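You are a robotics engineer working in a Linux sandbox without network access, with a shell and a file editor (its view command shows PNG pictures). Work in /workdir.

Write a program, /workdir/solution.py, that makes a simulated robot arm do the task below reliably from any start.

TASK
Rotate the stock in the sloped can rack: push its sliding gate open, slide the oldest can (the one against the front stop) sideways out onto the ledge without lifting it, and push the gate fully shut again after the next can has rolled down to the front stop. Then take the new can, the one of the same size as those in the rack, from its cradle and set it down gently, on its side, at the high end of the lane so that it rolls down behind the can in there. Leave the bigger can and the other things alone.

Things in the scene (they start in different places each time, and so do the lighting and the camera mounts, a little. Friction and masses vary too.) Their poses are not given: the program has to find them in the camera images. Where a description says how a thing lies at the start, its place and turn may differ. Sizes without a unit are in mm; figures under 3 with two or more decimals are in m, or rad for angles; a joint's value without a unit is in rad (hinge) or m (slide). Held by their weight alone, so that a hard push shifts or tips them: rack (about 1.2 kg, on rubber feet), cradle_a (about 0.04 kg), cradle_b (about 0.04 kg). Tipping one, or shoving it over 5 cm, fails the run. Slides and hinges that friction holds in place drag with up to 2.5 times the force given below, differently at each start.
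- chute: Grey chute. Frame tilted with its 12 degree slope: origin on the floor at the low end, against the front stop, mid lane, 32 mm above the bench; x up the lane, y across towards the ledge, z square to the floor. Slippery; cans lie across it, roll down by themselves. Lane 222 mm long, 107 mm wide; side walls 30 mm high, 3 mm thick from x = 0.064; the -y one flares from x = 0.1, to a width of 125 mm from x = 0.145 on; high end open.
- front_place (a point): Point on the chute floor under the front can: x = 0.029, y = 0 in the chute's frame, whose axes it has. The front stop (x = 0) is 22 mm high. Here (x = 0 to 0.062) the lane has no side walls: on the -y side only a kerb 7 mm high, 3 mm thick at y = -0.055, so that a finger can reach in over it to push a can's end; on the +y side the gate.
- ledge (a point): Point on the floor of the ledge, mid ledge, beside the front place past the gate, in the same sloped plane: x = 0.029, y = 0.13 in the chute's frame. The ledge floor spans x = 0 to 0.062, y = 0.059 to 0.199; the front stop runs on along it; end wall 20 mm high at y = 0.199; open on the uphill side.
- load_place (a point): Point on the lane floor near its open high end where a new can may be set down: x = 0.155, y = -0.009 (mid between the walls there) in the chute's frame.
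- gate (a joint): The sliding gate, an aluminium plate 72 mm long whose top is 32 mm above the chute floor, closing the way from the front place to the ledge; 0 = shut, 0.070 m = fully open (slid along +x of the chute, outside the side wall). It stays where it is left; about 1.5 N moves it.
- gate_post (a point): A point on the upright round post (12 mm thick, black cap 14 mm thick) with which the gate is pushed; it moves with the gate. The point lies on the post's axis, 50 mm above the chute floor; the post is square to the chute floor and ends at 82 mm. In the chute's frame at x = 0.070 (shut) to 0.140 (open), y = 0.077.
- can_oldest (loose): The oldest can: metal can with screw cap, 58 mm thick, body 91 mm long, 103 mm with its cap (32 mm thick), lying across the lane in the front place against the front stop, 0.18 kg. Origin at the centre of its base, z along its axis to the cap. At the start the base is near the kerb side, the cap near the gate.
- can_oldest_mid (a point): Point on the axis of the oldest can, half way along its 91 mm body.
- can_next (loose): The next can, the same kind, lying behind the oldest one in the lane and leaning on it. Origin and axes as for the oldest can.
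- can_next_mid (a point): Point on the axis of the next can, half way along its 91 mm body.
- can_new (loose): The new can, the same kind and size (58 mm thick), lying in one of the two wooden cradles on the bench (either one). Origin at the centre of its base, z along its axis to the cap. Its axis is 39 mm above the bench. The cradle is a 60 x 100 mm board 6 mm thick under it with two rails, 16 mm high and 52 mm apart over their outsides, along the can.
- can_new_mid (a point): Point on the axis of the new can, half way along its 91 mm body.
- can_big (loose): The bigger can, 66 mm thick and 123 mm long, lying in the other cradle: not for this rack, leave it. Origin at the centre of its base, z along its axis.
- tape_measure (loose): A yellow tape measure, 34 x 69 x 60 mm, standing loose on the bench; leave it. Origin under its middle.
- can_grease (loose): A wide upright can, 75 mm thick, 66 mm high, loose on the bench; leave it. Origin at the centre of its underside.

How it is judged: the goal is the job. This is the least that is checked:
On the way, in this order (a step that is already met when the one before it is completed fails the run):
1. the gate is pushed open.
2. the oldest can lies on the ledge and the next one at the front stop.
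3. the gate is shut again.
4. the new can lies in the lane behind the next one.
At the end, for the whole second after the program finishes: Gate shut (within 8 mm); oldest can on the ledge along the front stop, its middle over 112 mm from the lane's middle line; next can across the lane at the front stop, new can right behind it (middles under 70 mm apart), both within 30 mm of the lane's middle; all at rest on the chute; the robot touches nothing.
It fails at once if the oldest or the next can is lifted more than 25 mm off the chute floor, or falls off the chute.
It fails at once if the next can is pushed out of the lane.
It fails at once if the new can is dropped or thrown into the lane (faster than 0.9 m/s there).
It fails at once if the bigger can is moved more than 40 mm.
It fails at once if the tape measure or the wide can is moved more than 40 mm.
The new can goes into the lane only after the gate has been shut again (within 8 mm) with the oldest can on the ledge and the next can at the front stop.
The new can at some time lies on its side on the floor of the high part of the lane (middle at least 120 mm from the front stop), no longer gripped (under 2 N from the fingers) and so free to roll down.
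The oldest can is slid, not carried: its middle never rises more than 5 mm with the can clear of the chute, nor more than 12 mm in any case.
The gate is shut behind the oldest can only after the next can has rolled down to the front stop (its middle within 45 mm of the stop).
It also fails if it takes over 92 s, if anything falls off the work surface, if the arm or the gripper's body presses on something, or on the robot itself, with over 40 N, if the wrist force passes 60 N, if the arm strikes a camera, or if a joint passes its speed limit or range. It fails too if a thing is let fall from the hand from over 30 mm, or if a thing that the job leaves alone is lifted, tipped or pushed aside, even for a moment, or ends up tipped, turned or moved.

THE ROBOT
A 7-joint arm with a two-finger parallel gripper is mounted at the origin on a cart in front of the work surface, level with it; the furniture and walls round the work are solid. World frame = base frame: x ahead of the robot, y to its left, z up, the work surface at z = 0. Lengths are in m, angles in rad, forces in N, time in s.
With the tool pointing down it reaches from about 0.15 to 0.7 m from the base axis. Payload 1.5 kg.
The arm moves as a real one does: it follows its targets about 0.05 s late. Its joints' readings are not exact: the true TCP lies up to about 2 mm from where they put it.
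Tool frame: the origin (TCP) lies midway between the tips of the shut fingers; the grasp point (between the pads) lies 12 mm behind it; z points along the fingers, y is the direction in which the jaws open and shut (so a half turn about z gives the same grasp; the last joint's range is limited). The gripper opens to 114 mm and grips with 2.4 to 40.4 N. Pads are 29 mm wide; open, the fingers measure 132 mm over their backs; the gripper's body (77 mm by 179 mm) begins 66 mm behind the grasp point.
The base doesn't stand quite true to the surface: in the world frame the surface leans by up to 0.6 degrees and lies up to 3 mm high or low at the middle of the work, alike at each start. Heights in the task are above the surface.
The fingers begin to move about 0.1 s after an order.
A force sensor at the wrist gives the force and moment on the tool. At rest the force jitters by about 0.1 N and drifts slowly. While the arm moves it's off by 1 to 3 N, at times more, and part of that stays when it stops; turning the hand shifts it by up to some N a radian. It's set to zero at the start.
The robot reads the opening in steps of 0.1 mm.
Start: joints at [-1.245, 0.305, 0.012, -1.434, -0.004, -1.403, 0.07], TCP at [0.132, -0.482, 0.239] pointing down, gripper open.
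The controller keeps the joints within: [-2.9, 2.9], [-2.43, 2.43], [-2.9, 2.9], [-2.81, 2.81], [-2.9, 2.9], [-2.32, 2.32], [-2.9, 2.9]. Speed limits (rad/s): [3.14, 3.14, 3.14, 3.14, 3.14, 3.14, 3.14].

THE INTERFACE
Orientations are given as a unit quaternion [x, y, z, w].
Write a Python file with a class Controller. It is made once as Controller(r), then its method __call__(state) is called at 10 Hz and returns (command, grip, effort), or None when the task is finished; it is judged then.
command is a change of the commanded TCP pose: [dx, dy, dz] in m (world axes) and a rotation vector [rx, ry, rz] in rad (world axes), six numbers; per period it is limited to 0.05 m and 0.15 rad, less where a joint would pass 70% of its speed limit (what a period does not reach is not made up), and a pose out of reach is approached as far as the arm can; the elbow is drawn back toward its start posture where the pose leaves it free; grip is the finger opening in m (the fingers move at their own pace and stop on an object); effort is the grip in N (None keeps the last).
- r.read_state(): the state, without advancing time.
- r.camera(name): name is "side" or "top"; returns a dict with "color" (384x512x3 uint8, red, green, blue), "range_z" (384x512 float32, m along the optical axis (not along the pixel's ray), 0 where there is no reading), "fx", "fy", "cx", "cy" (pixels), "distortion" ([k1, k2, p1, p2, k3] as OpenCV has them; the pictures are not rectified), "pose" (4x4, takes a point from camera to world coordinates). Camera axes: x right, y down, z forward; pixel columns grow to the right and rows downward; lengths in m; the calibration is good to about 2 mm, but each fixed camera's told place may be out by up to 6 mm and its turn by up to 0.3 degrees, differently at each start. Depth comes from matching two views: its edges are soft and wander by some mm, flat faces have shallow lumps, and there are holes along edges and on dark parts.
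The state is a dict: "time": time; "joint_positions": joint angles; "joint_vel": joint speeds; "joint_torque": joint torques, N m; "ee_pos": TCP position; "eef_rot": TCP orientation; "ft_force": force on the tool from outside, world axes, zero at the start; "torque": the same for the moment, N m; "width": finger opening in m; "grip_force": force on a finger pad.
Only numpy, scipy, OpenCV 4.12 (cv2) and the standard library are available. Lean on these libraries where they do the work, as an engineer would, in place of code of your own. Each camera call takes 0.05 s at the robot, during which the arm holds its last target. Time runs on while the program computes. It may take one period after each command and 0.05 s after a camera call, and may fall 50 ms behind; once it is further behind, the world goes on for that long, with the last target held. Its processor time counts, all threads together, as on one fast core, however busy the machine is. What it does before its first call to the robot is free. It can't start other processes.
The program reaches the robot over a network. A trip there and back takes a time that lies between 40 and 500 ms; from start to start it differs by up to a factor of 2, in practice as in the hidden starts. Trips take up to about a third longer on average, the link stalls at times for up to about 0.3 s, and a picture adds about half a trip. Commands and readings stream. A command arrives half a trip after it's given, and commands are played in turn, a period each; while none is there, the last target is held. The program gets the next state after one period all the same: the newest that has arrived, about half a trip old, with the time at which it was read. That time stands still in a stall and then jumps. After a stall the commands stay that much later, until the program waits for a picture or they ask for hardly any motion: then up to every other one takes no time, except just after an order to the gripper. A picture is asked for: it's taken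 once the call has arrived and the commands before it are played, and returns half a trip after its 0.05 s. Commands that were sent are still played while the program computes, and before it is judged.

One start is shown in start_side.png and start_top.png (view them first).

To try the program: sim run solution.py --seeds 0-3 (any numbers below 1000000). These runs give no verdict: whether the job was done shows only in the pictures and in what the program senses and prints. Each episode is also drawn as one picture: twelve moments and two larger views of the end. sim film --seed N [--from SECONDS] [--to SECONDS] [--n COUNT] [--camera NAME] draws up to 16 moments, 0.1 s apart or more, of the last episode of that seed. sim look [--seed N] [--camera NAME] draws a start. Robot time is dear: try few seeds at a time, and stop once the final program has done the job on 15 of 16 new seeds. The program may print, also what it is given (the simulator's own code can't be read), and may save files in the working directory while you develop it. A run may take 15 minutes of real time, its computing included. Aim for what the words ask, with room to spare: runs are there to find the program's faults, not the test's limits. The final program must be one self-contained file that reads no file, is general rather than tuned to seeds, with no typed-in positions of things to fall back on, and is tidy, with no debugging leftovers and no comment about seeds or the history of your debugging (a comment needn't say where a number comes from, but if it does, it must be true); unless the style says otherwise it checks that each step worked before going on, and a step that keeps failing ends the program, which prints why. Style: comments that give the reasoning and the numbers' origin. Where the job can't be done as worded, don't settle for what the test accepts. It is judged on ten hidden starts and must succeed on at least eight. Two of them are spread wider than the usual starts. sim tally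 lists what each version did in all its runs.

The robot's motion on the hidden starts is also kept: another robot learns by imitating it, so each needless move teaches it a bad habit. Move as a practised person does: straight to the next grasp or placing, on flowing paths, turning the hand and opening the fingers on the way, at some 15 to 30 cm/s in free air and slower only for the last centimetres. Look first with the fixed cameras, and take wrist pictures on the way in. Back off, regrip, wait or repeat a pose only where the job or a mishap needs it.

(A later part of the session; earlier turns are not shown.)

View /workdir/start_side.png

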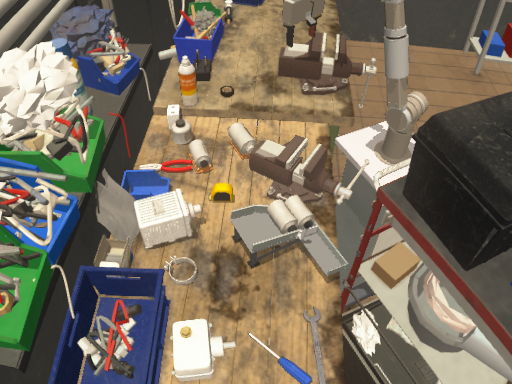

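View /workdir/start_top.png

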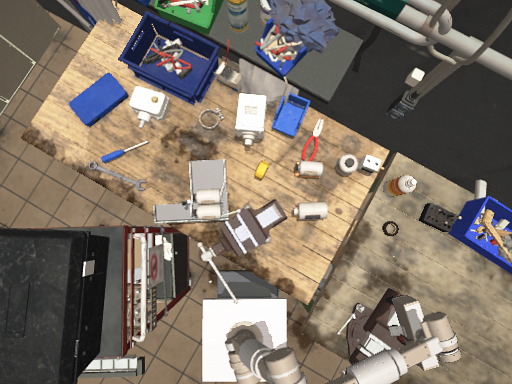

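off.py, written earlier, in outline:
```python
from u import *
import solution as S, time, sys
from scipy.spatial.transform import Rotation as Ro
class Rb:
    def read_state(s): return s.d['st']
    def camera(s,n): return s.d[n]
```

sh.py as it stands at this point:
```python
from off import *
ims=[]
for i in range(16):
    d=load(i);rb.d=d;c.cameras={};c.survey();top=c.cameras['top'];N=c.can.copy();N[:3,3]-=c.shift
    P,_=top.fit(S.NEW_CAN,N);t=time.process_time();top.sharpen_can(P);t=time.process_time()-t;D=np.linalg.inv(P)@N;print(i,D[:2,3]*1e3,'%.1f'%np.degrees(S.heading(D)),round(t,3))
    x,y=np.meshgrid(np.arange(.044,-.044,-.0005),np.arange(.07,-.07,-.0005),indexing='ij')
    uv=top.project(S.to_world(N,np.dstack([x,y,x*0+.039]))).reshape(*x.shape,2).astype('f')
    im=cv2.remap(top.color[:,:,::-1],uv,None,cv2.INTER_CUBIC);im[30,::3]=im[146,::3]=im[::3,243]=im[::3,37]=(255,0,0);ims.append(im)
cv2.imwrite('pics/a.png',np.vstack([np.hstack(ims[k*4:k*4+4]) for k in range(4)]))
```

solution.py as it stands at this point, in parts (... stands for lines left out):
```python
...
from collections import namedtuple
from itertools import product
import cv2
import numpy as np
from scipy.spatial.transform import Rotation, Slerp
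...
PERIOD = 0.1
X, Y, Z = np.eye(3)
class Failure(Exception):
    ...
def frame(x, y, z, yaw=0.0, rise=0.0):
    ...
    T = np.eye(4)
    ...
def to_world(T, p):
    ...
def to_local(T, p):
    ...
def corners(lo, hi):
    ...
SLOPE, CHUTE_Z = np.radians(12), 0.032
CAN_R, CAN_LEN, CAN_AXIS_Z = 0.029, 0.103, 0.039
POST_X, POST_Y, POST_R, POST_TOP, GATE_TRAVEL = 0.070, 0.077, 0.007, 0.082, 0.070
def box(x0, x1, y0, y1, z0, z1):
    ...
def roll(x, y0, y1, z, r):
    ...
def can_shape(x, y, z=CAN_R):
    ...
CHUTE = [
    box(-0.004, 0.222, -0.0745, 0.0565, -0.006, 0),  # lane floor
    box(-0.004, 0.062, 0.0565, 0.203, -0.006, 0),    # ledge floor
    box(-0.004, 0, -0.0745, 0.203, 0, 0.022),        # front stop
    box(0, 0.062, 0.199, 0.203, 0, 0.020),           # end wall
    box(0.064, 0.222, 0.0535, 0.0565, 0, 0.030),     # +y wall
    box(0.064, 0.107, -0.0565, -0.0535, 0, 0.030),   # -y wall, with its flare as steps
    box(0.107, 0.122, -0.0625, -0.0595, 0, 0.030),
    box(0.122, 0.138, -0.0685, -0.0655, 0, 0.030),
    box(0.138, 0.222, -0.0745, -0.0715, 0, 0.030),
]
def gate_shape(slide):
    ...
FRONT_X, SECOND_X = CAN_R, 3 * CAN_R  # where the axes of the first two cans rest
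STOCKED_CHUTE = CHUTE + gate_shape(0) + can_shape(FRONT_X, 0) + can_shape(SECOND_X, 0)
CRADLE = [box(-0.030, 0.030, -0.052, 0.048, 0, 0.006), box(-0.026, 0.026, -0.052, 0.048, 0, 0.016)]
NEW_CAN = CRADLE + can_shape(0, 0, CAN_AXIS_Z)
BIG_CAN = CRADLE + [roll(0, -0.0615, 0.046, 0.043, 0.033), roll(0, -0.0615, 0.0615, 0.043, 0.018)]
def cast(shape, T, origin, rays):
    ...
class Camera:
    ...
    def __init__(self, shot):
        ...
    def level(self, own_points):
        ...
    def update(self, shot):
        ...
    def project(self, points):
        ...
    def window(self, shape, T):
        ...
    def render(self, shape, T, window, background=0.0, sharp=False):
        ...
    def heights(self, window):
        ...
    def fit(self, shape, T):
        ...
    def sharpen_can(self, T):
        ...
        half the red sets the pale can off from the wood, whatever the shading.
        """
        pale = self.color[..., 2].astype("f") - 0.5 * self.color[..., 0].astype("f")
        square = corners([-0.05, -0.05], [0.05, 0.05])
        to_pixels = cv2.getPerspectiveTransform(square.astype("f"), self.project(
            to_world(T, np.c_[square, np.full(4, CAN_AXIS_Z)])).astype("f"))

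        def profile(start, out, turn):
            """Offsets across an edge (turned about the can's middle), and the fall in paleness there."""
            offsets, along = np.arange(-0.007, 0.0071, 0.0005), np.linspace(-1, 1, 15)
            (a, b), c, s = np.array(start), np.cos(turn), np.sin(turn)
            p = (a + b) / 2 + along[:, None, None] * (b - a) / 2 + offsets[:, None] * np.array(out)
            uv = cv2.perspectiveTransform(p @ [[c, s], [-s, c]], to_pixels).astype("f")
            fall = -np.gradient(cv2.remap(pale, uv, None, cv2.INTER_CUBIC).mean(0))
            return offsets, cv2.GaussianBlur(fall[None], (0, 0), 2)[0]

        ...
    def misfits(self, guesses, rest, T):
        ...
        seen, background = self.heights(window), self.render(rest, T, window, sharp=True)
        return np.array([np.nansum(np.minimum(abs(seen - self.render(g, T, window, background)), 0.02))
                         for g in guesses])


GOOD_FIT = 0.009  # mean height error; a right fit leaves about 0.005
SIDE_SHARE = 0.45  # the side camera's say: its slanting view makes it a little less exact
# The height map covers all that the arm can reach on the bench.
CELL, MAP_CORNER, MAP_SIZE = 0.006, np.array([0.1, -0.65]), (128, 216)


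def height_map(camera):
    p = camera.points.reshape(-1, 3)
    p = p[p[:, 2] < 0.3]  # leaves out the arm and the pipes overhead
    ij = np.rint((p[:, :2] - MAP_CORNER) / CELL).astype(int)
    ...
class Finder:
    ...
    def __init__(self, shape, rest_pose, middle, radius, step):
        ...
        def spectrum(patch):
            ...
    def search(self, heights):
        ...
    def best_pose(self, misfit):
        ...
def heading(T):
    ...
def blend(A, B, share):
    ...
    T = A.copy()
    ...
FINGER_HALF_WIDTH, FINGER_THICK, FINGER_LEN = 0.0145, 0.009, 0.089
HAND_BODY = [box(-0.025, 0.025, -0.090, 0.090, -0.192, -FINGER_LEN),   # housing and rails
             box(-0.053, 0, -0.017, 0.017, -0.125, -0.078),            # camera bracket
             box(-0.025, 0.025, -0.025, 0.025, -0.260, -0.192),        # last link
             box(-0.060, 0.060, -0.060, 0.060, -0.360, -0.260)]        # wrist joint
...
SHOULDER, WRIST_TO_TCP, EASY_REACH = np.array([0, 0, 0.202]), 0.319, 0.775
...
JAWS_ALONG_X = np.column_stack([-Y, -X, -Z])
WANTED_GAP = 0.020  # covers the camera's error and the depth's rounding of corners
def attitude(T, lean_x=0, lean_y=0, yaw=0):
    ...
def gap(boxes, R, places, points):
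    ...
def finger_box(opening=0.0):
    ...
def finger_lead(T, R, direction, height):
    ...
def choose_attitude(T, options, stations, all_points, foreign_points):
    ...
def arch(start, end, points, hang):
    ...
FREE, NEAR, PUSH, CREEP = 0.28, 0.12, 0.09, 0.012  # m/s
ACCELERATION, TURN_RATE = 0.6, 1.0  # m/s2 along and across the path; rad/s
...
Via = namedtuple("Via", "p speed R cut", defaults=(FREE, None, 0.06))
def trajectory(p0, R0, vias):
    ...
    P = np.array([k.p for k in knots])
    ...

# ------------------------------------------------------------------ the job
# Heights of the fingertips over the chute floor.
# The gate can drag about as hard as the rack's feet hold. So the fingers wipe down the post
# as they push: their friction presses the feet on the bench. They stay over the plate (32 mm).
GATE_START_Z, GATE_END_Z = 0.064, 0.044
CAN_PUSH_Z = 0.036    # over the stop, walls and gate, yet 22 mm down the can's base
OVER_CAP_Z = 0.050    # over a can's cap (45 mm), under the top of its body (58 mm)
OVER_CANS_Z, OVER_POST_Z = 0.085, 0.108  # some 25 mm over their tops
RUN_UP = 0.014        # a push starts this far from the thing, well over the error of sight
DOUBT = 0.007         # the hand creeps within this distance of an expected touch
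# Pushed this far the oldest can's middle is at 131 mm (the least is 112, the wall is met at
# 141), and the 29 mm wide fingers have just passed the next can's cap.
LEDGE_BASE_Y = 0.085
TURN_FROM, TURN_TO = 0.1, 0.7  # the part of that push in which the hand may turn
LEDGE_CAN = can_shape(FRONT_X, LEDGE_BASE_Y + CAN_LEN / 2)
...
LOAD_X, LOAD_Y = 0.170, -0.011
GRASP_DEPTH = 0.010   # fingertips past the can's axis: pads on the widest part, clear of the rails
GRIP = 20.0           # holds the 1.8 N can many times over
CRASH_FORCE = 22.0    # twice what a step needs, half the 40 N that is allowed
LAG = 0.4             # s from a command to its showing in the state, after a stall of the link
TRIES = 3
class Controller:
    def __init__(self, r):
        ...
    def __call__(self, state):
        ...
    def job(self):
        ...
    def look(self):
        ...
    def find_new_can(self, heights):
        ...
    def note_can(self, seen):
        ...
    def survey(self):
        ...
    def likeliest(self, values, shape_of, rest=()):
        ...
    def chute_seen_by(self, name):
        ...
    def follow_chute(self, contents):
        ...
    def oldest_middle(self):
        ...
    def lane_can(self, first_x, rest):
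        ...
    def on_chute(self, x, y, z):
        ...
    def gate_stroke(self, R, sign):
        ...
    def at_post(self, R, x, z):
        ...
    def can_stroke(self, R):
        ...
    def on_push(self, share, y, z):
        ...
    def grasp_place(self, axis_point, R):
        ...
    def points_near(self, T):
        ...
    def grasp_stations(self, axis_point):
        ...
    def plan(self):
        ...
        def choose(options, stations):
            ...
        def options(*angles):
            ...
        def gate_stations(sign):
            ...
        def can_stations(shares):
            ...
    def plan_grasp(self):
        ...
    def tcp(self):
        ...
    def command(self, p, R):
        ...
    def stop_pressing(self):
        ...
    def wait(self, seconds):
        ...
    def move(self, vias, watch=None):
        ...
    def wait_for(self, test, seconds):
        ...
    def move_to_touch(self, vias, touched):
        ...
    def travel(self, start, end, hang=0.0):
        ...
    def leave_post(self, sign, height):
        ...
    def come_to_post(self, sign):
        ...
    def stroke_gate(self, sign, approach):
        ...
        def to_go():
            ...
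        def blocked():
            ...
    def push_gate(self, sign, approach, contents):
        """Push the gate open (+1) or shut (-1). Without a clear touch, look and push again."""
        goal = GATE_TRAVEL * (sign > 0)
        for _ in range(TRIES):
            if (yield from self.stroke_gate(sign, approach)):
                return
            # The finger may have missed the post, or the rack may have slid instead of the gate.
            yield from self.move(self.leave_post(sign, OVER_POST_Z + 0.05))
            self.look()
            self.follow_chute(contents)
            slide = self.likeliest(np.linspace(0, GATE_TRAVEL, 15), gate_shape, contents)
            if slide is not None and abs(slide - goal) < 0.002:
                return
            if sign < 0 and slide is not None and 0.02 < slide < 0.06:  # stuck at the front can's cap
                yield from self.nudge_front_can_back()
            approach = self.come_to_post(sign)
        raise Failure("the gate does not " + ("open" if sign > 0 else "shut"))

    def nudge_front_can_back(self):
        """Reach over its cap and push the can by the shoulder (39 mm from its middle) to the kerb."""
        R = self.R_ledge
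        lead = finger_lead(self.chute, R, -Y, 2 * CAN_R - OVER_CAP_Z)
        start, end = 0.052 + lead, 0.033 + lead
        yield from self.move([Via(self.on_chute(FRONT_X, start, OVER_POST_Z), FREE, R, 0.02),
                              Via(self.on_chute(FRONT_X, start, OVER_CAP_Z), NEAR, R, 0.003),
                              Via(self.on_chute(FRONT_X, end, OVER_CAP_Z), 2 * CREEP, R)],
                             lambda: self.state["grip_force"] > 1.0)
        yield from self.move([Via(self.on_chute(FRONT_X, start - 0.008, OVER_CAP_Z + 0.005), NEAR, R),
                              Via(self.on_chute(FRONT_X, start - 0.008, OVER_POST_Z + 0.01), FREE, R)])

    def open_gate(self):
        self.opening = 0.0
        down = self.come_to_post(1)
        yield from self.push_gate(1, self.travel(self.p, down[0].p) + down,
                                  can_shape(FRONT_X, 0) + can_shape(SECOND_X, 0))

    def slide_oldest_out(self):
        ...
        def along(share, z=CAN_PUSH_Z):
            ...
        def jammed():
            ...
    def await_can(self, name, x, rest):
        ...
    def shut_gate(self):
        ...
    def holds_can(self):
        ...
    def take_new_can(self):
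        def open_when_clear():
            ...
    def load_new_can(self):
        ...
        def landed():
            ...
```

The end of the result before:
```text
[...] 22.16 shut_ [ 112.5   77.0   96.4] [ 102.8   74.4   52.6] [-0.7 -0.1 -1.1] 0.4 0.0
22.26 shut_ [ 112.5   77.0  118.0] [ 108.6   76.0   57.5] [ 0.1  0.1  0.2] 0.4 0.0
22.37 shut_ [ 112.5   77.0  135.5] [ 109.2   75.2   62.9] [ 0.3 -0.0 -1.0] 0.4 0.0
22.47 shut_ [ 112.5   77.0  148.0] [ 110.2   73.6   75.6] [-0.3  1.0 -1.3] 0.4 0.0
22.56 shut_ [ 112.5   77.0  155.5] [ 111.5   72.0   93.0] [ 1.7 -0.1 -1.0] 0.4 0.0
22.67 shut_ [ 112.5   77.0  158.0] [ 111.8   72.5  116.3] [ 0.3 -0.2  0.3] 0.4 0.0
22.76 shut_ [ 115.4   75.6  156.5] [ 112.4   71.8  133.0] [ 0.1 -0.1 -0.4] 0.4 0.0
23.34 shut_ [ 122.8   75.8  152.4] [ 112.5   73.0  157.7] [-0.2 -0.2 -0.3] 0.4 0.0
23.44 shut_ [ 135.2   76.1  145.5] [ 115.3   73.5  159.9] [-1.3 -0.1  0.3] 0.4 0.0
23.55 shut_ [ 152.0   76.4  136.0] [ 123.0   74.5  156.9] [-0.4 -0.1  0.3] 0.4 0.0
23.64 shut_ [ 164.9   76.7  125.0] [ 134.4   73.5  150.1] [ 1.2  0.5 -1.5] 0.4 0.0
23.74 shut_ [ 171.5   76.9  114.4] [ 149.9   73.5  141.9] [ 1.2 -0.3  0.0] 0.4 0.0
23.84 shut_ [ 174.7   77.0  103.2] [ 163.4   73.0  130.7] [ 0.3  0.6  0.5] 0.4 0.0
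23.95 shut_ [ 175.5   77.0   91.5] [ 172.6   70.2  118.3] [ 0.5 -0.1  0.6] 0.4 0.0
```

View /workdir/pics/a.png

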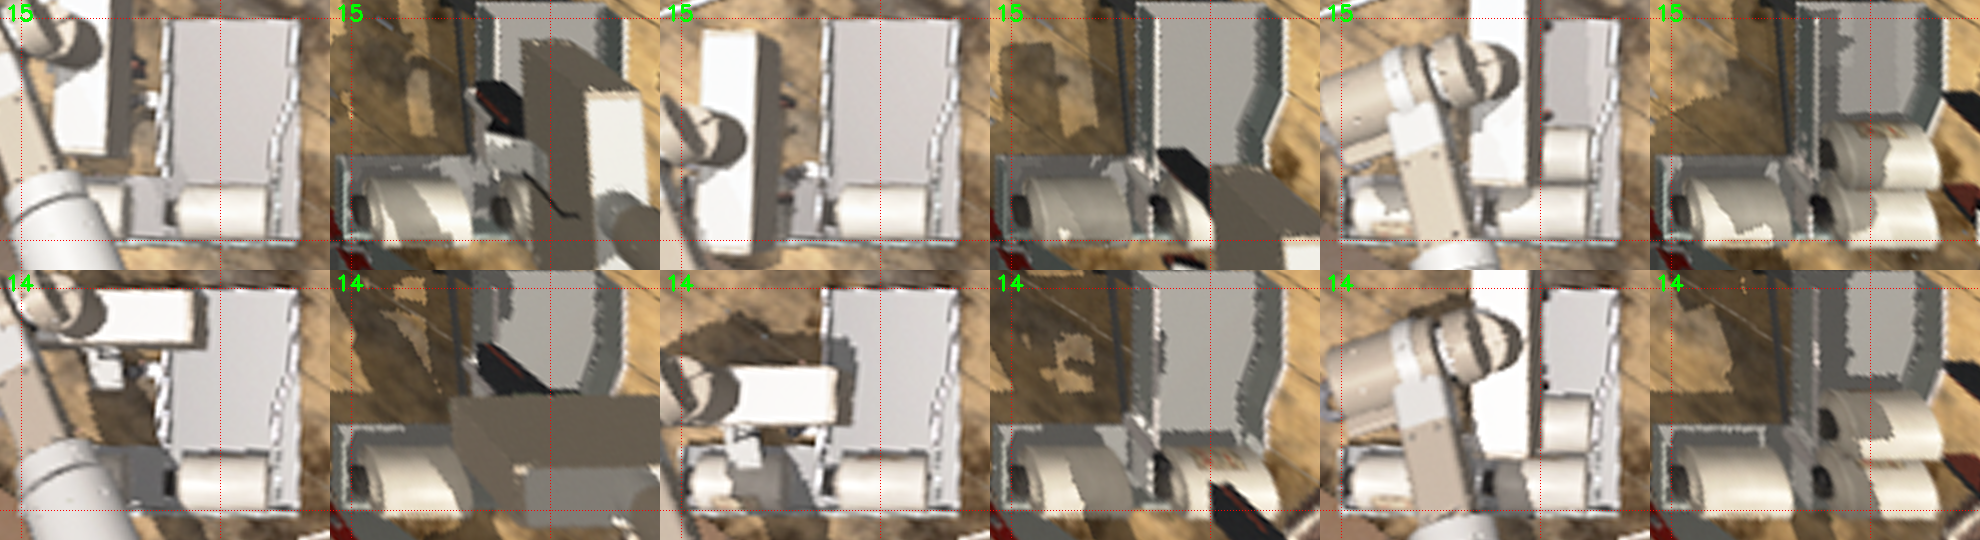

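```bash
cd /workdir; python3 - <<'E'
s=open('solution.py').read()
a=s.index("    def nudge_front_can_back");b=s.index("    def open_gate");s=s[:a]+s[b:]
a=s.index("            if sign < 0 and slide is not None");b=s.index("            approach = self.come_to_post(sign)");s=s[:a]+s[b:]
a=s.index("OVER_CAP_Z = ");b=s.index("OVER_CANS_Z, OVER_POST_Z =");s=s[:a]+s[b:]
open('solution.py','w').write(s)
E
cat > mg.py <<'E'
from off import *
for i in range(16):
    rb.d=load(i);c.cameras={};c.look();h=S.height_map(c.cameras['top'])
    n,b=c.new_finder.search(h),c.big_finder.search(h);eb=cv2.erode(b,np.ones((5,5)));en=cv2.erode(n,np.ones((5,5)))
    m=np.where(n>eb,1,n);k=np.unravel_index(m.argmin(),m.shape);kb=np.unravel_index(np.where(b>en,1,b).argmin(),m.shape)
    m2=m.copy();m2[max(k[0]-8,0):k[0]+9,k[1]-8:k[1]+9]=1;k2=np.unravel_index(m2.argmin(),m.shape)
    ch=c.chute_finder.search(h);kc=np.unravel_index(ch.argmin(),ch.shape);c2=ch.copy();c2[kc[0]-8:kc[0]+9,kc[1]-8:kc[1]+9]=1
    print(i,'at new',np.array([n[k],eb[k]])*1e3,'at big',np.array([en[kb],b[kb]])*1e3,'runner-up %.1f'%(m2.min()*1e3),(S.MAP_CORNER+S.CELL*np.array(k2))*1e3,'chute',np.array([ch.min(),c2.min()])*1e3)
E
python3 mg.py; sed -n '/^# -* the job/,$p' solution.py
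```

```text
0 at new [ 8.  16.2] at big [21.8  9.6] runner-up 18.8 [ 664. -398.] chute [13.7 26.7]
1 at new [ 8.3 18.2] at big [16.2  9.4] runner-up 16.5 [ 742. -410.] chute [11.4 28.1]
2 at new [ 7.7 18.7] at big [17.7  8.1] runner-up 16.0 [ 724. -410.] chute [13.6 28.1]
3 at new [ 7.8 17.4] at big [17.9 10.4] runner-up 15.7 [ 712. -410.] chute [11.5 27.6]
4 at new [ 7.1 16.1] at big [20.8  9.9] runner-up 17.8 [ 706. -404.] chute [13.8 28.5]
5 at new [ 8.6 20.2] at big [16.5 12. ] runner-up 17.5 [ 700. -362.] chute [12.3 27.8]
6 at new [10.2 19.7] at big [22.  10.2] runner-up 17.4 [ 742. -380.] chute [13.9 29. ]
7 at new [ 7.4 17.6] at big [22.2  9. ] runner-up 19.1 [ 694. -416.] chute [12.9 28.2]
8 at new [ 8.8 18.9] at big [18.1 10.7] runner-up 16.2 [ 706. -392.] chute [12.6 28.3]
9 at new [ 9.  18.6] at big [18.4 10.6] runner-up 15.7 [ 670. -494.] chute [12.6 28.4]
10 at new [ 9.  19.1] at big [23.  10.1] runner-up 20.0 [ 688. -416.] chute [12.4 28.6]
11 at new [ 8.4 19. ] at big [19.6 10.5] runner-up 18.3 [ 712. -362.] chute [13.1 28.5]
12 at new [ 8.5 17.3] at big [19.8  8.2] runner-up 18.9 [ 706. -410.] chute [12.  27.1]
13 at new [ 7.  18.9] at big [20.3  8.4] runner-up 16.5 [ 718. -410.] chute [13.4 28.9]
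14 at new [ 7.3 20.2] at big [20.6 13.4] runner-up 16.1 [ 712. -386.] chute [13.3 28.8]
15 at new [ 9.7 22.4] at big [20.5 12.8] runner-up 18.7 [ 688. -374.] chute [13.8 28. ]
# ------------------------------------------------------------------ the job
# Heights of the fingertips over the chute floor.
# The gate can drag about as hard as the rack's feet hold. So the fingers wipe down the post
# as they push: their friction presses the feet on the bench. They stay over the plate (32 mm).
GATE_START_Z, GATE_END_Z = 0.064, 0.044
CAN_PUSH_Z = 0.036    # over the stop, walls and gate, yet 22 mm down the can's base
OVER_CANS_Z, OVER_POST_Z = 0.085, 0.108  # some 25 mm over their tops
RUN_UP = 0.014        # a push starts this far from the thing, well over the error of sight
DOUBT = 0.007         # the hand creeps within this distance of an expected touch
# Pushed this far the oldest can's middle is at 131 mm (the least is 112, the wall is met at
# 141), and the 29 mm wide fingers have just passed the next can's cap.
LEDGE_BASE_Y = 0.085
TURN_FROM, TURN_TO = 0.1, 0.7  # the part of that push in which the hand may turn
LEDGE_CAN = can_shape(FRONT_X, LEDGE_BASE_Y + CAN_LEN / 2)
# The whole can is above the flare here, with about 10 mm to spare at either end. Pictures of
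# the setting down show it some 3 mm to +y of the aim, hence -0.011 for a middle at -0.009.
LOAD_X, LOAD_Y = 0.170, -0.011
GRASP_DEPTH = 0.010   # fingertips past the can's axis: pads on the widest part, clear of the rails
GRIP = 20.0           # holds the 1.8 N can many times over
CRASH_FORCE = 22.0    # twice what a step needs, half the 40 N that is allowed
LAG = 0.4             # s from a command to its showing in the state, after a stall of the link
TRIES = 3


class Controller:
    def __init__(self, r):
        self.robot = r
        self.chute_finder = Finder(STOCKED_CHUTE, frame(0, 0, CHUTE_Z, 0, SLOPE), (0.09, 0.05, 0), 0.2, 6)
        self.new_finder = Finder(NEW_CAN, np.eye(4), (0, 0, 0), 0.09, 10)
        self.big_finder = Finder(BIG_CAN, np.eye(4), (0, 0, 0), 0.09, 10)
        self.cameras = {}
        # Found by survey() and plan().
        self.chute = self.can = self.shift = self.points = self.take_opening = None
        self.R_open = self.R_kerb = self.R_ledge = self.R_shut = self.R_take = self.R_load = None
        self.state = r.read_state()
        self.offset = np.zeros(3)  # from the arm's readings to places as the cameras see them
        self.p = self.tcp()  # the commanded pose
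        self.R = Rotation.from_quat(self.state["eef_rot"]).as_matrix()
        self.opening = self.state["width"]
        self.steps = self.job()

    def __call__(self, state):
        self.state = state
        try:
            return next(self.steps, None)
        except Failure as failure:
            print("Stopped:", failure)
            return None

    def job(self):
        self.survey()
        self.plan()
        yield from self.open_gate()
        yield from self.slide_oldest_out()
        yield from self.shut_gate()
        yield from self.take_new_can()
        yield from self.load_new_can()
        print("Stock rotated.")

    # -------------------------------------------------------------- looking
    def look(self):
        for name in ("top", "side"):
            shot = self.robot.camera(name)
            if name in self.cameras:
                self.cameras[name].update(shot)
            else:
                self.cameras[name] = Camera(shot)

    def find_new_can(self, heights):
        """The best match among the places that the big can does not explain better."""
        new, big = self.new_finder.search(heights), self.big_finder.search(heights)
        new[new > cv2.erode(big, np.ones((5, 5)))] = np.inf
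        top = self.cameras["top"]
        pose, error = top.fit(NEW_CAN, self.new_finder.best_pose(new))
        return top.sharpen_can(pose), error

    def note_can(self, seen):
        self.can = seen.copy()
        self.can[:3, 3] += self.shift
        if self.can[:3, 0] @ self.chute[:3, 0] < 0:  # either end may lead: take the smaller turn
            self.can = self.can @ frame(0, 0, 0, np.pi)

    def survey(self):
        """Find the rack, the new can and everything that is in the way."""
        for _ in range(TRIES):
            self.look()
            top, side = self.cameras["top"], self.cameras["side"]
            heights = height_map(top)
            rough = self.chute_finder.best_pose(self.chute_finder.search(heights))
            chute, chute_error = top.fit(STOCKED_CHUTE, rough)
            can, can_error = self.find_new_can(heights)
            if max(chute_error, can_error) < GOOD_FIT:
                break
        else:
            raise Failure("the rack or the new can was not found in the pictures")

        # The cameras are out independently, so the truth is likeliest between them. The rack,
        # being large, shows their offset best. All that the top camera saw gets the same
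        # shift, so what error is left cancels between taking the can and setting it down.
        from_side, error = side.fit(STOCKED_CHUTE, chute)
        self.chute = blend(chute, from_side, SIDE_SHARE if error < GOOD_FIT else 0.0)
        self.shift = self.chute[:3, 3] - chute[:3, 3]
        self.note_can(can)

        p = top.points.reshape(-1, 3)
        p = p[(p[:, 2] > 0.02) & (p[:, 2] < 0.6) & (p[:, 0] > 0.24) & (np.hypot(p[:, 0], p[:, 1]) < 0.95)]
        # x > 0.24 leaves out the robot in its start pose. One point per cm cube is enough.
        self.points = p[np.unique(np.floor(p / 0.01) @ [1e6, 1e3, 1], return_index=True)[1]] + self.shift

    def likeliest(self, values, shape_of, rest=()):
        """The value whose shape on the chute best explains the latest pictures; None if none does."""
        guesses = [shape_of(value) for value in values] + [[]]
        misfit = sum(camera.misfits(guesses, CHUTE + list(rest), self.chute_seen_by(name))
                     for name, camera in self.cameras.items())
        return [*values, None][misfit.argmin()]

    def chute_seen_by(self, name):
        """The chute's pose with that camera's own offset, as found in survey()."""
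        T = self.chute.copy()
        T[:3, 3] += self.shift * (-1 if name == "top" else (1 - SIDE_SHARE) / SIDE_SHARE)
        return T

    def follow_chute(self, contents):
        """Take up any shift of the rack that the latest pictures show."""
        moves = []
        for name, camera in self.cameras.items():
            before = self.chute_seen_by(name)
            after, error = camera.fit(CHUTE + contents, before)
            if error < GOOD_FIT:
                moves.append(after @ np.linalg.inv(before) @ self.chute)
        if not moves:
            raise Failure("the rack is no longer where it was")
        self.chute = blend(moves[0], moves[-1], 0.5)

    def oldest_middle(self):
        """Chute y of the middle of the oldest can's body if it is past the gate, else None."""
        base = self.likeliest(np.arange(0.046, 0.1, 0.005), lambda y: can_shape(FRONT_X, y + CAN_LEN / 2))
        return None if base is None else base + 0.0455

    def lane_can(self, first_x, rest):
        """Chute x of the can that belongs at first_x, or None if none lies there or above."""
        return self.likeliest(first_x + np.array([0, 0.012, 0.025, 0.04, 0.06, 0.08]),
                              lambda x: can_shape(x, 0), rest)

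    # -------------------------------------------------------------- planning
    def on_chute(self, x, y, z):
        return to_world(self.chute, [x, y, z])

    def gate_stroke(self, R, sign):
        """Chute x of the TCP at the start and end of a push that opens (+1) or shuts (-1)."""
        lead = POST_R + finger_lead(self.chute, R, sign * X, POST_TOP - GATE_END_Z)
        middle = POST_X + GATE_TRAVEL / 2 - sign * lead
        return middle - sign * (GATE_TRAVEL / 2 + RUN_UP), middle + sign * GATE_TRAVEL / 2

    def at_post(self, R, x, z):
        """The TCP's place at chute x and z that centres the fingers on the post's cap, however they lean."""
        _, dy, dz = R[:, 2] @ self.chute[:3, :3]
        return self.on_chute(x, POST_Y + (z - (POST_TOP - 0.01)) * dy / dz, z)

    def can_stroke(self, R):
        """Chute y of the TCP at the start and end of the push on the oldest can's base."""
        lead = finger_lead(self.chute, R, Y, 2 * CAN_R - CAN_PUSH_Z)
        return -CAN_LEN / 2 - RUN_UP - lead, LEDGE_BASE_Y - lead

    def on_push(self, share, y, z):
        """The TCP's place at some share of that push.

        It starts near the middle of the base and drifts uphill, so that the next can, when it
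        comes to lean on the fingers, is still between the side walls.
        """
        return self.on_chute(np.interp(share, [TURN_FROM, TURN_TO], [0.033, 0.044]), y, z)

    def grasp_place(self, axis_point, R):
        return axis_point + GRASP_DEPTH * R[:, 2]

    def points_near(self, T):
        return self.points[np.linalg.norm(self.points[:, :2] - T[:2, 3], axis=1) < 0.33]

    def grasp_stations(self, axis_point):
        return lambda R: self.grasp_place(axis_point, R) - np.outer([0, 0.07], R[:, 2])

    def plan(self):
        """Choose the hand's attitudes at the rack: about upright unless furniture or reach forbid."""
        around = self.points_near(self.chute)
        x, y, _ = to_local(self.chute, around).T
        foreign = around[(abs(x - 0.11) > 0.125) | (abs(y - 0.065) > 0.15)]
        # The post is too thin to show well in the depth, and it will stand at the open end.
        around = np.vstack([around, self.on_chute(POST_X + GATE_TRAVEL, POST_Y, POST_TOP)])

        def choose(options, stations):
            return choose_attitude(self.chute, options, stations, around, foreign)

        def options(*angles):
            # Leans count from the chute's normal: 0 is square to it and 12 degrees is upright.
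            return [(abs(lx - 6) + abs(ly) + 0.5 * abs(yaw), (lx, ly, yaw)) for lx, ly, yaw in product(*angles)]

        def gate_stations(sign):
            return lambda R: np.array([self.at_post(R, x, z) for x in self.gate_stroke(R, sign)
                                       for z in (GATE_END_Z, OVER_POST_Z + 0.015)])

        def can_stations(shares):
            return lambda R: np.array([self.on_push(share, np.interp(share, [0, 1], self.can_stroke(R)), z)
                                       for share in shares for z in (CAN_PUSH_Z, OVER_CANS_Z)])

        # The post has to meet a flat side of the fingers, not so slanted that the wipe wedges.
        for_post = options((0, 6, 12, 18), (-20, -10, 0, 10), (0, 90))
        self.R_open, self.R_shut = choose(for_post, gate_stations(1)), choose(for_post, gate_stations(-1))
        # The can's flat base takes an edge as well, and the long push may have different
        # things in its way at its two ends.
        for_can = options((0, 6, 12, 20, 28, 36), (-20, -10, 0, 10, 20), (-45, -30, -15, 0, 30, 60, 90))
        self.R_kerb = choose(for_can, can_stations([0, TURN_FROM]))
        self.R_ledge = choose(for_can, can_stations([TURN_TO, 1]))
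        # A can is round, so the hand may lean about its axis at either end of the carry.
        self.R_load = choose([(abs(lx), (lx,)) for lx in range(-15, 16, 5)],
                             self.grasp_stations(self.on_chute(LOAD_X, LOAD_Y, CAN_R)))
        self.plan_grasp()

    def plan_grasp(self):
        around = self.points_near(self.can)
        x, y, _ = to_local(self.can, around).T
        own = (abs(x) < 0.040) & (abs(y) < 0.065)
        self.R_take = choose_attitude(self.can, [(abs(lx), (lx,)) for lx in range(-20, 21, 5)],
                                      self.grasp_stations(to_world(self.can, CAN_AXIS_Z * Z)),
                                      around, around[~own])
        # Open 15 mm each side of the can, or half way to a neighbour that is nearer.
        beside = abs(x[~own & (abs(y) < 0.025)]).min(initial=1.0)
        self.take_opening = np.clip(CAN_R + beside - FINGER_THICK, 0.072, 0.088)

    # -------------------------------------------------------------- motion
    def tcp(self):
        return self.state["ee_pos"] + self.offset

    def command(self, p, R):
        change = np.r_[p - self.p, Rotation.from_matrix(R @ self.R.T).as_rotvec()]
        self.p, self.R = p, R
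        return change, self.opening, GRIP

    def stop_pressing(self):
        """The command that takes the target back to where the hand really is."""
        return self.command(self.tcp(), self.R)

    def wait(self, seconds):
        for _ in range(round(seconds / PERIOD)):
            yield self.command(self.p, self.R)

    def move(self, vias, watch=None):
        """Follow the vias. watch() is called each period; it ends the motion by returning True."""
        for p, R in trajectory(self.p, self.R, vias):
            if watch and watch():
                return True
            if np.linalg.norm(self.state["ft_force"]) > CRASH_FORCE:
                yield self.stop_pressing()
                raise Failure("the hand ran into something")
            yield self.command(p, R)
        return False

    def wait_for(self, test, seconds):
        for _ in range(round(seconds / PERIOD)):
            if test():
                return True
            yield from self.wait(PERIOD)
        return test()

    def move_to_touch(self, vias, touched):
        return (yield from self.move(vias, touched)) or (yield from self.wait_for(touched, LAG))

    def travel(self, start, end, hang=0.0):
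        return [Via(p, cut=0.1) for p in arch(start, end, self.points, hang)]

    def leave_post(self, sign, height):
        """Vias that ease off the post after a push, and rise."""
        x, y, z = to_local(self.chute, self.p) - sign * RUN_UP * X
        return [Via(self.on_chute(x, y, z + 0.003), NEAR, self.R),
                Via(self.on_chute(x, y, max(z + 0.003, height)), FREE, self.R)]

    def come_to_post(self, sign):
        """Vias from above the post to the start of a push."""
        R = self.R_open if sign > 0 else self.R_shut
        start, _ = self.gate_stroke(R, sign)
        return [Via(self.at_post(R, start, OVER_POST_Z + 0.015), FREE, R, 0.03),
                Via(self.at_post(R, start, GATE_START_Z), NEAR, R, 0.012)]

    # -------------------------------------------------------------- steps
    def stroke_gate(self, sign, approach):
        """One push on the post. True if it ended on the stop, where that was expected.

        The pad force tells: unlike the wrist's it is steady to 0.1 N while the gate slides.
        """
        R = self.R_open if sign > 0 else self.R_shut
        _, end = self.gate_stroke(R, sign)
        drag = []

        def to_go():
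            return sign * (end - to_local(self.chute, self.tcp())[0])

        def blocked():
            pad = self.state["grip_force"]
            # Early on only a jam is looked for, and the bump of meeting the post is let pass.
            rise = 0.4 if to_go() < 1.5 * DOUBT else 0.9
            if len(drag) >= 3 and pad > np.median(drag) + rise:
                return True
            if pad > 0.3:
                drag.append(pad)
            return False

        felt = yield from self.move_to_touch(approach + [
            Via(self.at_post(R, end - sign * DOUBT, GATE_END_Z + 0.006), PUSH, R, 0.002),
            Via(self.at_post(R, end + sign * 1.5 * DOUBT, GATE_END_Z), CREEP, R)], blocked)
        if not felt or abs(to_go()) > 1.5 * DOUBT:
            return False
        if sign > 0:  # this first touch shows, to 1 mm, how far the cameras are out along the lane
            self.offset[:2] = np.clip(to_go(), -DOUBT, DOUBT) * self.chute[:2, 0]
        return True

    def push_gate(self, sign, approach, contents):
        """Push the gate open (+1) or shut (-1). Without a clear touch, look and push again."""
        goal = GATE_TRAVEL * (sign > 0)
        for _ in range(TRIES):
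            if (yield from self.stroke_gate(sign, approach)):
                return
            # The finger may have missed the post, or the rack may have slid instead of the gate.
            yield from self.move(self.leave_post(sign, OVER_POST_Z + 0.05))
            self.look()
            self.follow_chute(contents)
            slide = self.likeliest(np.linspace(0, GATE_TRAVEL, 15), gate_shape, contents)
            if slide is not None and abs(slide - goal) < 0.002:
                return
            approach = self.come_to_post(sign)
        raise Failure("the gate does not " + ("open" if sign > 0 else "shut"))

    def open_gate(self):
        self.opening = 0.0
        down = self.come_to_post(1)
        yield from self.push_gate(1, self.travel(self.p, down[0].p) + down,
                                  can_shape(FRONT_X, 0) + can_shape(SECOND_X, 0))

    def slide_oldest_out(self):
        """Push the oldest can onto the ledge; ends behind the post, ready to shut the gate."""
        start, end = self.can_stroke(self.R_kerb)[0], self.can_stroke(self.R_ledge)[1]
        leave = self.leave_post(1, OVER_CANS_Z)

        def along(share, z=CAN_PUSH_Z):
            return self.on_push(share, start + share * (end - start), z)

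        def jammed():
            return self.state["grip_force"] > 1.5 and to_local(self.chute, self.tcp())[0] < 2 * CAN_R

        for _ in range(TRIES):
            # Sliding shows as 0.1 to 0.3 N on the pad; at ten times that the rack would move.
            if (yield from self.move(leave + [
                    Via(along(0, OVER_CANS_Z + 0.01), FREE, self.R_kerb, 0.03),
                    Via(along(0), NEAR, self.R_kerb, 0.010),
                    Via(along(TURN_FROM), PUSH, self.R_kerb),
                    Via(along(TURN_TO), PUSH, self.R_ledge),
                    Via(along(1), PUSH, self.R_ledge, 0.001),
                    # Last held at its cap end, the next can rolls down askew and would skid into
                    # the gate's way. The fingers go down with it as a fence, and ease it back.
                    Via(self.on_chute(0.036, end, CAN_PUSH_Z), 2 * CREEP, self.R_ledge),
                    Via(self.on_chute(0.034, end - 0.004, CAN_PUSH_Z), 2 * CREEP, self.R_ledge)], jammed)):
                yield self.stop_pressing()
            x, y, _ = to_local(self.chute, self.p)
            yield from self.move([Via(self.on_chute(x, y, OVER_POST_Z), FREE, self.R, 0.03)]
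                                 + self.come_to_post(-1))
            self.look()
            # The hand is at rest and free here, so its target can be lined up with that touch.
            self.state = self.robot.read_state()
            self.p = self.p + np.clip(self.tcp() - self.p, -DOUBT, DOUBT) * [1, 1, 0]
            middle = self.oldest_middle()
            if middle is not None:
                break
            self.follow_chute(can_shape(FRONT_X, 0) + can_shape(SECOND_X, 0))
            leave = self.leave_post(0, OVER_POST_Z)
        if middle is None or middle < 0.115:
            raise Failure("the oldest can does not go all the way onto the ledge")
        yield from self.await_can("next", FRONT_X, [])

    def await_can(self, name, x, rest):
        """Check in the latest pictures that a can has rolled down to x; give it time if not."""
        for _ in range(TRIES):
            if self.lane_can(x, rest) == x:
                return
            yield from self.wait(0.7)
            self.look()
        raise Failure(f"the {name} can has not rolled down to its place")

    def shut_gate(self):
        yield from self.push_gate(-1, [], can_shape(FRONT_X, 0) + LEDGE_CAN)

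    def holds_can(self):
        """The big can would keep the fingers 8 mm further apart."""
        return self.state["grip_force"] > GRIP / 2 and abs(self.state["width"] - 2 * CAN_R) < 0.004

    def take_new_can(self):
        def open_when_clear():
            if to_local(self.chute, self.p)[2] > OVER_POST_Z - 0.01:
                self.opening = self.take_opening

        leave = self.leave_post(-1, OVER_POST_Z)
        over_rack = leave[-1].p
        for _ in range(TRIES):
            R = self.R_take
            grasp = self.grasp_place(to_world(self.can, CAN_AXIS_Z * Z), R)
            above = grasp - 0.09 * R[:, 2]
            yield from self.move(leave + self.travel(over_rack, above)
                                 + [Via(above, FREE, R, 0.035), Via(grasp, NEAR, R)], open_when_clear)
            self.opening = 0.0
            if (yield from self.wait_for(self.holds_can, 1.5)):
                return
            # Let go, clear the top camera's view and find the can afresh.
            self.opening = self.take_opening
            yield from self.wait_for(lambda: self.state["width"] > self.take_opening - 0.003, 1.5)
            yield from self.move([Via(above, NEAR, R, 0.035)] + self.travel(above, over_rack)
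                                 + [Via(over_rack, FREE, self.R_shut)])
            self.look()
            can, error = self.find_new_can(height_map(self.cameras["top"]))
            if error > GOOD_FIT:
                raise Failure("the new can is no longer in its cradle")
            self.note_can(can)
            self.plan_grasp()
            leave = []
        raise Failure("the new can cannot be gripped")

    def load_new_can(self):
        R, up = self.R_load, self.chute[:3, 2]
        # The shoulder lags as a lift begins and the hand dips 5 mm towards the base. Starting
        # slowly and a little outwards keeps the can from dragging its cradle along.
        outwards = np.r_[self.p[:2], 0] / np.linalg.norm(self.p[:2])
        off_rails = self.p + 0.012 * Z + 0.004 * outwards
        lifted = off_rails - 0.05 * self.R[:, 2]
        place = self.grasp_place(self.on_chute(LOAD_X, LOAD_Y, CAN_R), R)
        above = place + 0.075 * up
        support = []

        def landed():
            if self.state["width"] < 2 * CAN_R - 0.01:
                raise Failure("the new can slipped out of the hand")
            # The last readings of the descent give the sensor's offset with the can's weight.
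            force, away = self.state["ft_force"] @ up, self.tcp() - place
            if np.linalg.norm(away) < 0.02 and away @ up < DOUBT and force > np.median(support[-6:]) + 2.0:
                return True
            support.append(force)
            return False

        if not (yield from self.move_to_touch(
                [Via(off_rails, 0.05, self.R), Via(lifted, FREE, self.R, 0.03)]
                + self.travel(lifted, above, CAN_R - GRASP_DEPTH)
                + [Via(above, FREE, R, 0.03), Via(place + DOUBT * up, NEAR, R),
                   Via(place - 1.5 * DOUBT * up, CREEP, R)], landed)):
            raise Failure("the lane's floor was not felt under the new can")
        # Open only a little: the can rests on the lower finger, and rolls as that rises away.
        self.opening = 2 * CAN_R + 0.014
        if not (yield from self.wait_for(lambda: self.state["width"] > 2 * CAN_R + 0.006, 2.0)):
            raise Failure("the fingers do not let go of the new can")
        yield from self.move([Via(self.p + 0.05 * up, NEAR, R), Via(self.p + 0.12 * up, FREE, R)])
        yield from self.wait(0.5)  # for it to roll down and come to rest
        self.look()
        yield from self.await_can("new", SECOND_X, can_shape(FRONT_X, 0))
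```

```bash
cd /workdir; python3 - <<'E'
s=open('solution.py').read()
def rep(a,b,n=1):
    global s
    assert s.count(a)==n,(s.count(a),a); s=s.replace(a,b)
rep("# twice what a step needs, half the 40 N that is allowed","# over the 15 N a gate stroke may peak at, about half the 40 N allowed")
rep('''            # Sliding shows as 0.1 to 0.3 N on the pad; at ten times that the rack would move.
''','')
rep('''        def jammed():
''','''        def jammed():
            # Sliding shows as under 1 N on the pad. Further uphill the fingers are leaving the post.
''')
rep("shows, to 1 mm, how","shows, to about 1 mm, how")
rep("# The height map covers","\n# The height map covers")
rep("def profile(start, out, turn)","def profile(edge, out, turn)");rep("np.array(start), np.cos","np.array(edge), np.cos")
open('solution.py','w').write(s)
E
awk 'length>110' solution.py; sim run solution.py --seeds 100-115 | tee final.log | grep -v drawn; sim tally | tail -2
cat > ends.py <<'E'
import re,cv2,numpy as np,sys
ims=[]
for s,f in re.findall(r'seed (\d+) drawn, picture: (\S+)',open(sys.argv[1]).read()):
    im=cv2.resize(cv2.imread(f)[675+200:675+360,835:1045],None,fx=2.3,fy=2.3,interpolation=cv2.INTER_CUBIC);cv2.putText(im,s,(5,25),0,.8,(0,255,0),2);ims.append(im)
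cv2.imwrite('pics/a.png',np.vstack([np.hstack(ims[k:k+4]) for k in range(0,len(ims),4)]))
E
python3 ends.py final.log
```

View /workdir/pics/a.png

```text
    angle = np.interp(stage, np.arange(len(fixed)), np.r_[0, np.cumsum((turns[1:] * turns[:-1].inv()).magnitude())])
    limit = np.min([asked, np.sqrt(ACCELERATION / (bend + 1e-9)), TURN_RATE * ds / (np.diff(angle) + 1e-9)], 0)
            return [(abs(lx - 6) + abs(ly) + 0.5 * abs(yaw), (lx, ly, yaw)) for lx, ly, yaw in product(*angles)]
seed 100: ran (25.93 s, 0.07 s of it while the program computed)
  peaks (forces smoothed over 0.04 s; joint_speed as a share of its limit): {'wrist_N': 9.64, 'joint_speed': 0.41}
  printed:
    Stock rotated.
seed 101: ran (26.23 s, 0.09 s of it while the program computed)
  peaks (forces smoothed over 0.04 s; joint_speed as a share of its limit): {'wrist_N': 9.26, 'joint_speed': 0.31}
  printed:
    Stock rotated.
seed 102: ran (26.93 s, 0.09 s of it while the program computed)
  peaks (forces smoothed over 0.04 s; joint_speed as a share of its limit): {'wrist_N': 13.53, 'joint_speed': 0.42}
  printed:
    Stock rotated.
seed 103: ran (27.45 s, 0.07 s of it while the program computed)
  peaks (forces smoothed over 0.04 s; joint_speed as a share of its limit): {'wrist_N': 13.71, 'joint_speed': 0.28}
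  printed:
    Stock rotated.
seed 104: ran (26.01 s, 0.07 s of it while the program computed)
  peaks (forces smoothed over 0.04 s; joint_speed as a share of its limit): {'wrist_N': 8.62, 'joint_speed': 0.33}
  printed:
    Stock rotated.
seed 105: ran (26.25 s, 0.07 s of it while the program computed)
  peaks (forces smoothed over 0.04 s; joint_speed as a share of its limit): {'wrist_N': 10.54, 'joint_speed': 0.35}
  printed:
    Stock rotated.
seed 106: ran (25.22 s, 0.08 s of it while the program computed)
  peaks (forces smoothed over 0.04 s; joint_speed as a share of its limit): {'wrist_N': 9.56, 'joint_speed': 0.47}
  printed:
    Stock rotated.
seed 107: ran (26.77 s, 0.06 s of it while the program computed)
  peaks (forces smoothed over 0.04 s; joint_speed as a share of its limit): {'wrist_N': 13.82, 'joint_speed': 0.35}
  printed:
    Stock rotated.
seed 108: ran (25.72 s, 0.05 s of it while the program computed)
  peaks (forces smoothed over 0.04 s; joint_speed as a share of its limit): {'wrist_N': 8.38, 'joint_speed': 0.38}
  printed:
    Stock rotated.
seed 109: ran (27.27 s, 0.07 s of it while the program computed)
  peaks (forces smoothed over 0.04 s; joint_speed as a share of its limit): {'wrist_N': 11.34, 'joint_speed': 0.45}
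  printed:
    Stock rotated.
seed 110: ran (27.12 s, 0.07 s of it while the program computed)
  peaks (forces smoothed over 0.04 s; joint_speed as a share of its limit): {'wrist_N': 13.18, 'joint_speed': 0.29}
  printed:
    Stock rotated.
seed 111: ran (26.16 s, 0.07 s of it while the program computed)
  peaks (forces smoothed over 0.04 s; joint_speed as a share of its limit): {'wrist_N': 10.67, 'joint_speed': 0.32}
  printed:
    Stock rotated.
seed 112: ran (27.1 s, 0.07 s of it while the program computed)
  peaks (forces smoothed over 0.04 s; joint_speed as a share of its limit): {'wrist_N': 11.56, 'joint_speed': 0.38}
  printed:
    Stock rotated.
seed 113: ran (27.98 s, 0.07 s of it while the program computed)
  peaks (forces smoothed over 0.04 s; joint_speed as a share of its limit): {'wrist_N': 13.0, 'joint_speed': 0.31}
  printed:
    Stock rotated.
seed 114: ran (32.24 s, 0.13 s of it while the program computed)
  peaks (forces smoothed over 0.04 s; joint_speed as a share of its limit): {'wrist_N': 10.97, 'joint_speed': 0.4}
  printed:
    Stock rotated.
seed 115: ran (27.54 s, 0.1 s of it while the program computed)
  peaks (forces smoothed over 0.04 s; joint_speed as a share of its limit): {'wrist_N': 13.81, 'joint_speed': 0.32}
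  printed:
    Stock rotated.
16 run
version 12, dev.py: 1 runs, on seeds 14; peak wrist force 11 N, highest fall 0 mm, largest shift of a thing to be left alone 1 mm
version 13, solution.py as it stands: 16 runs, on seeds 100-115; peak wrist force 14 N, highest fall 0 mm, largest shift of a thing to be left alone 5 mm
```

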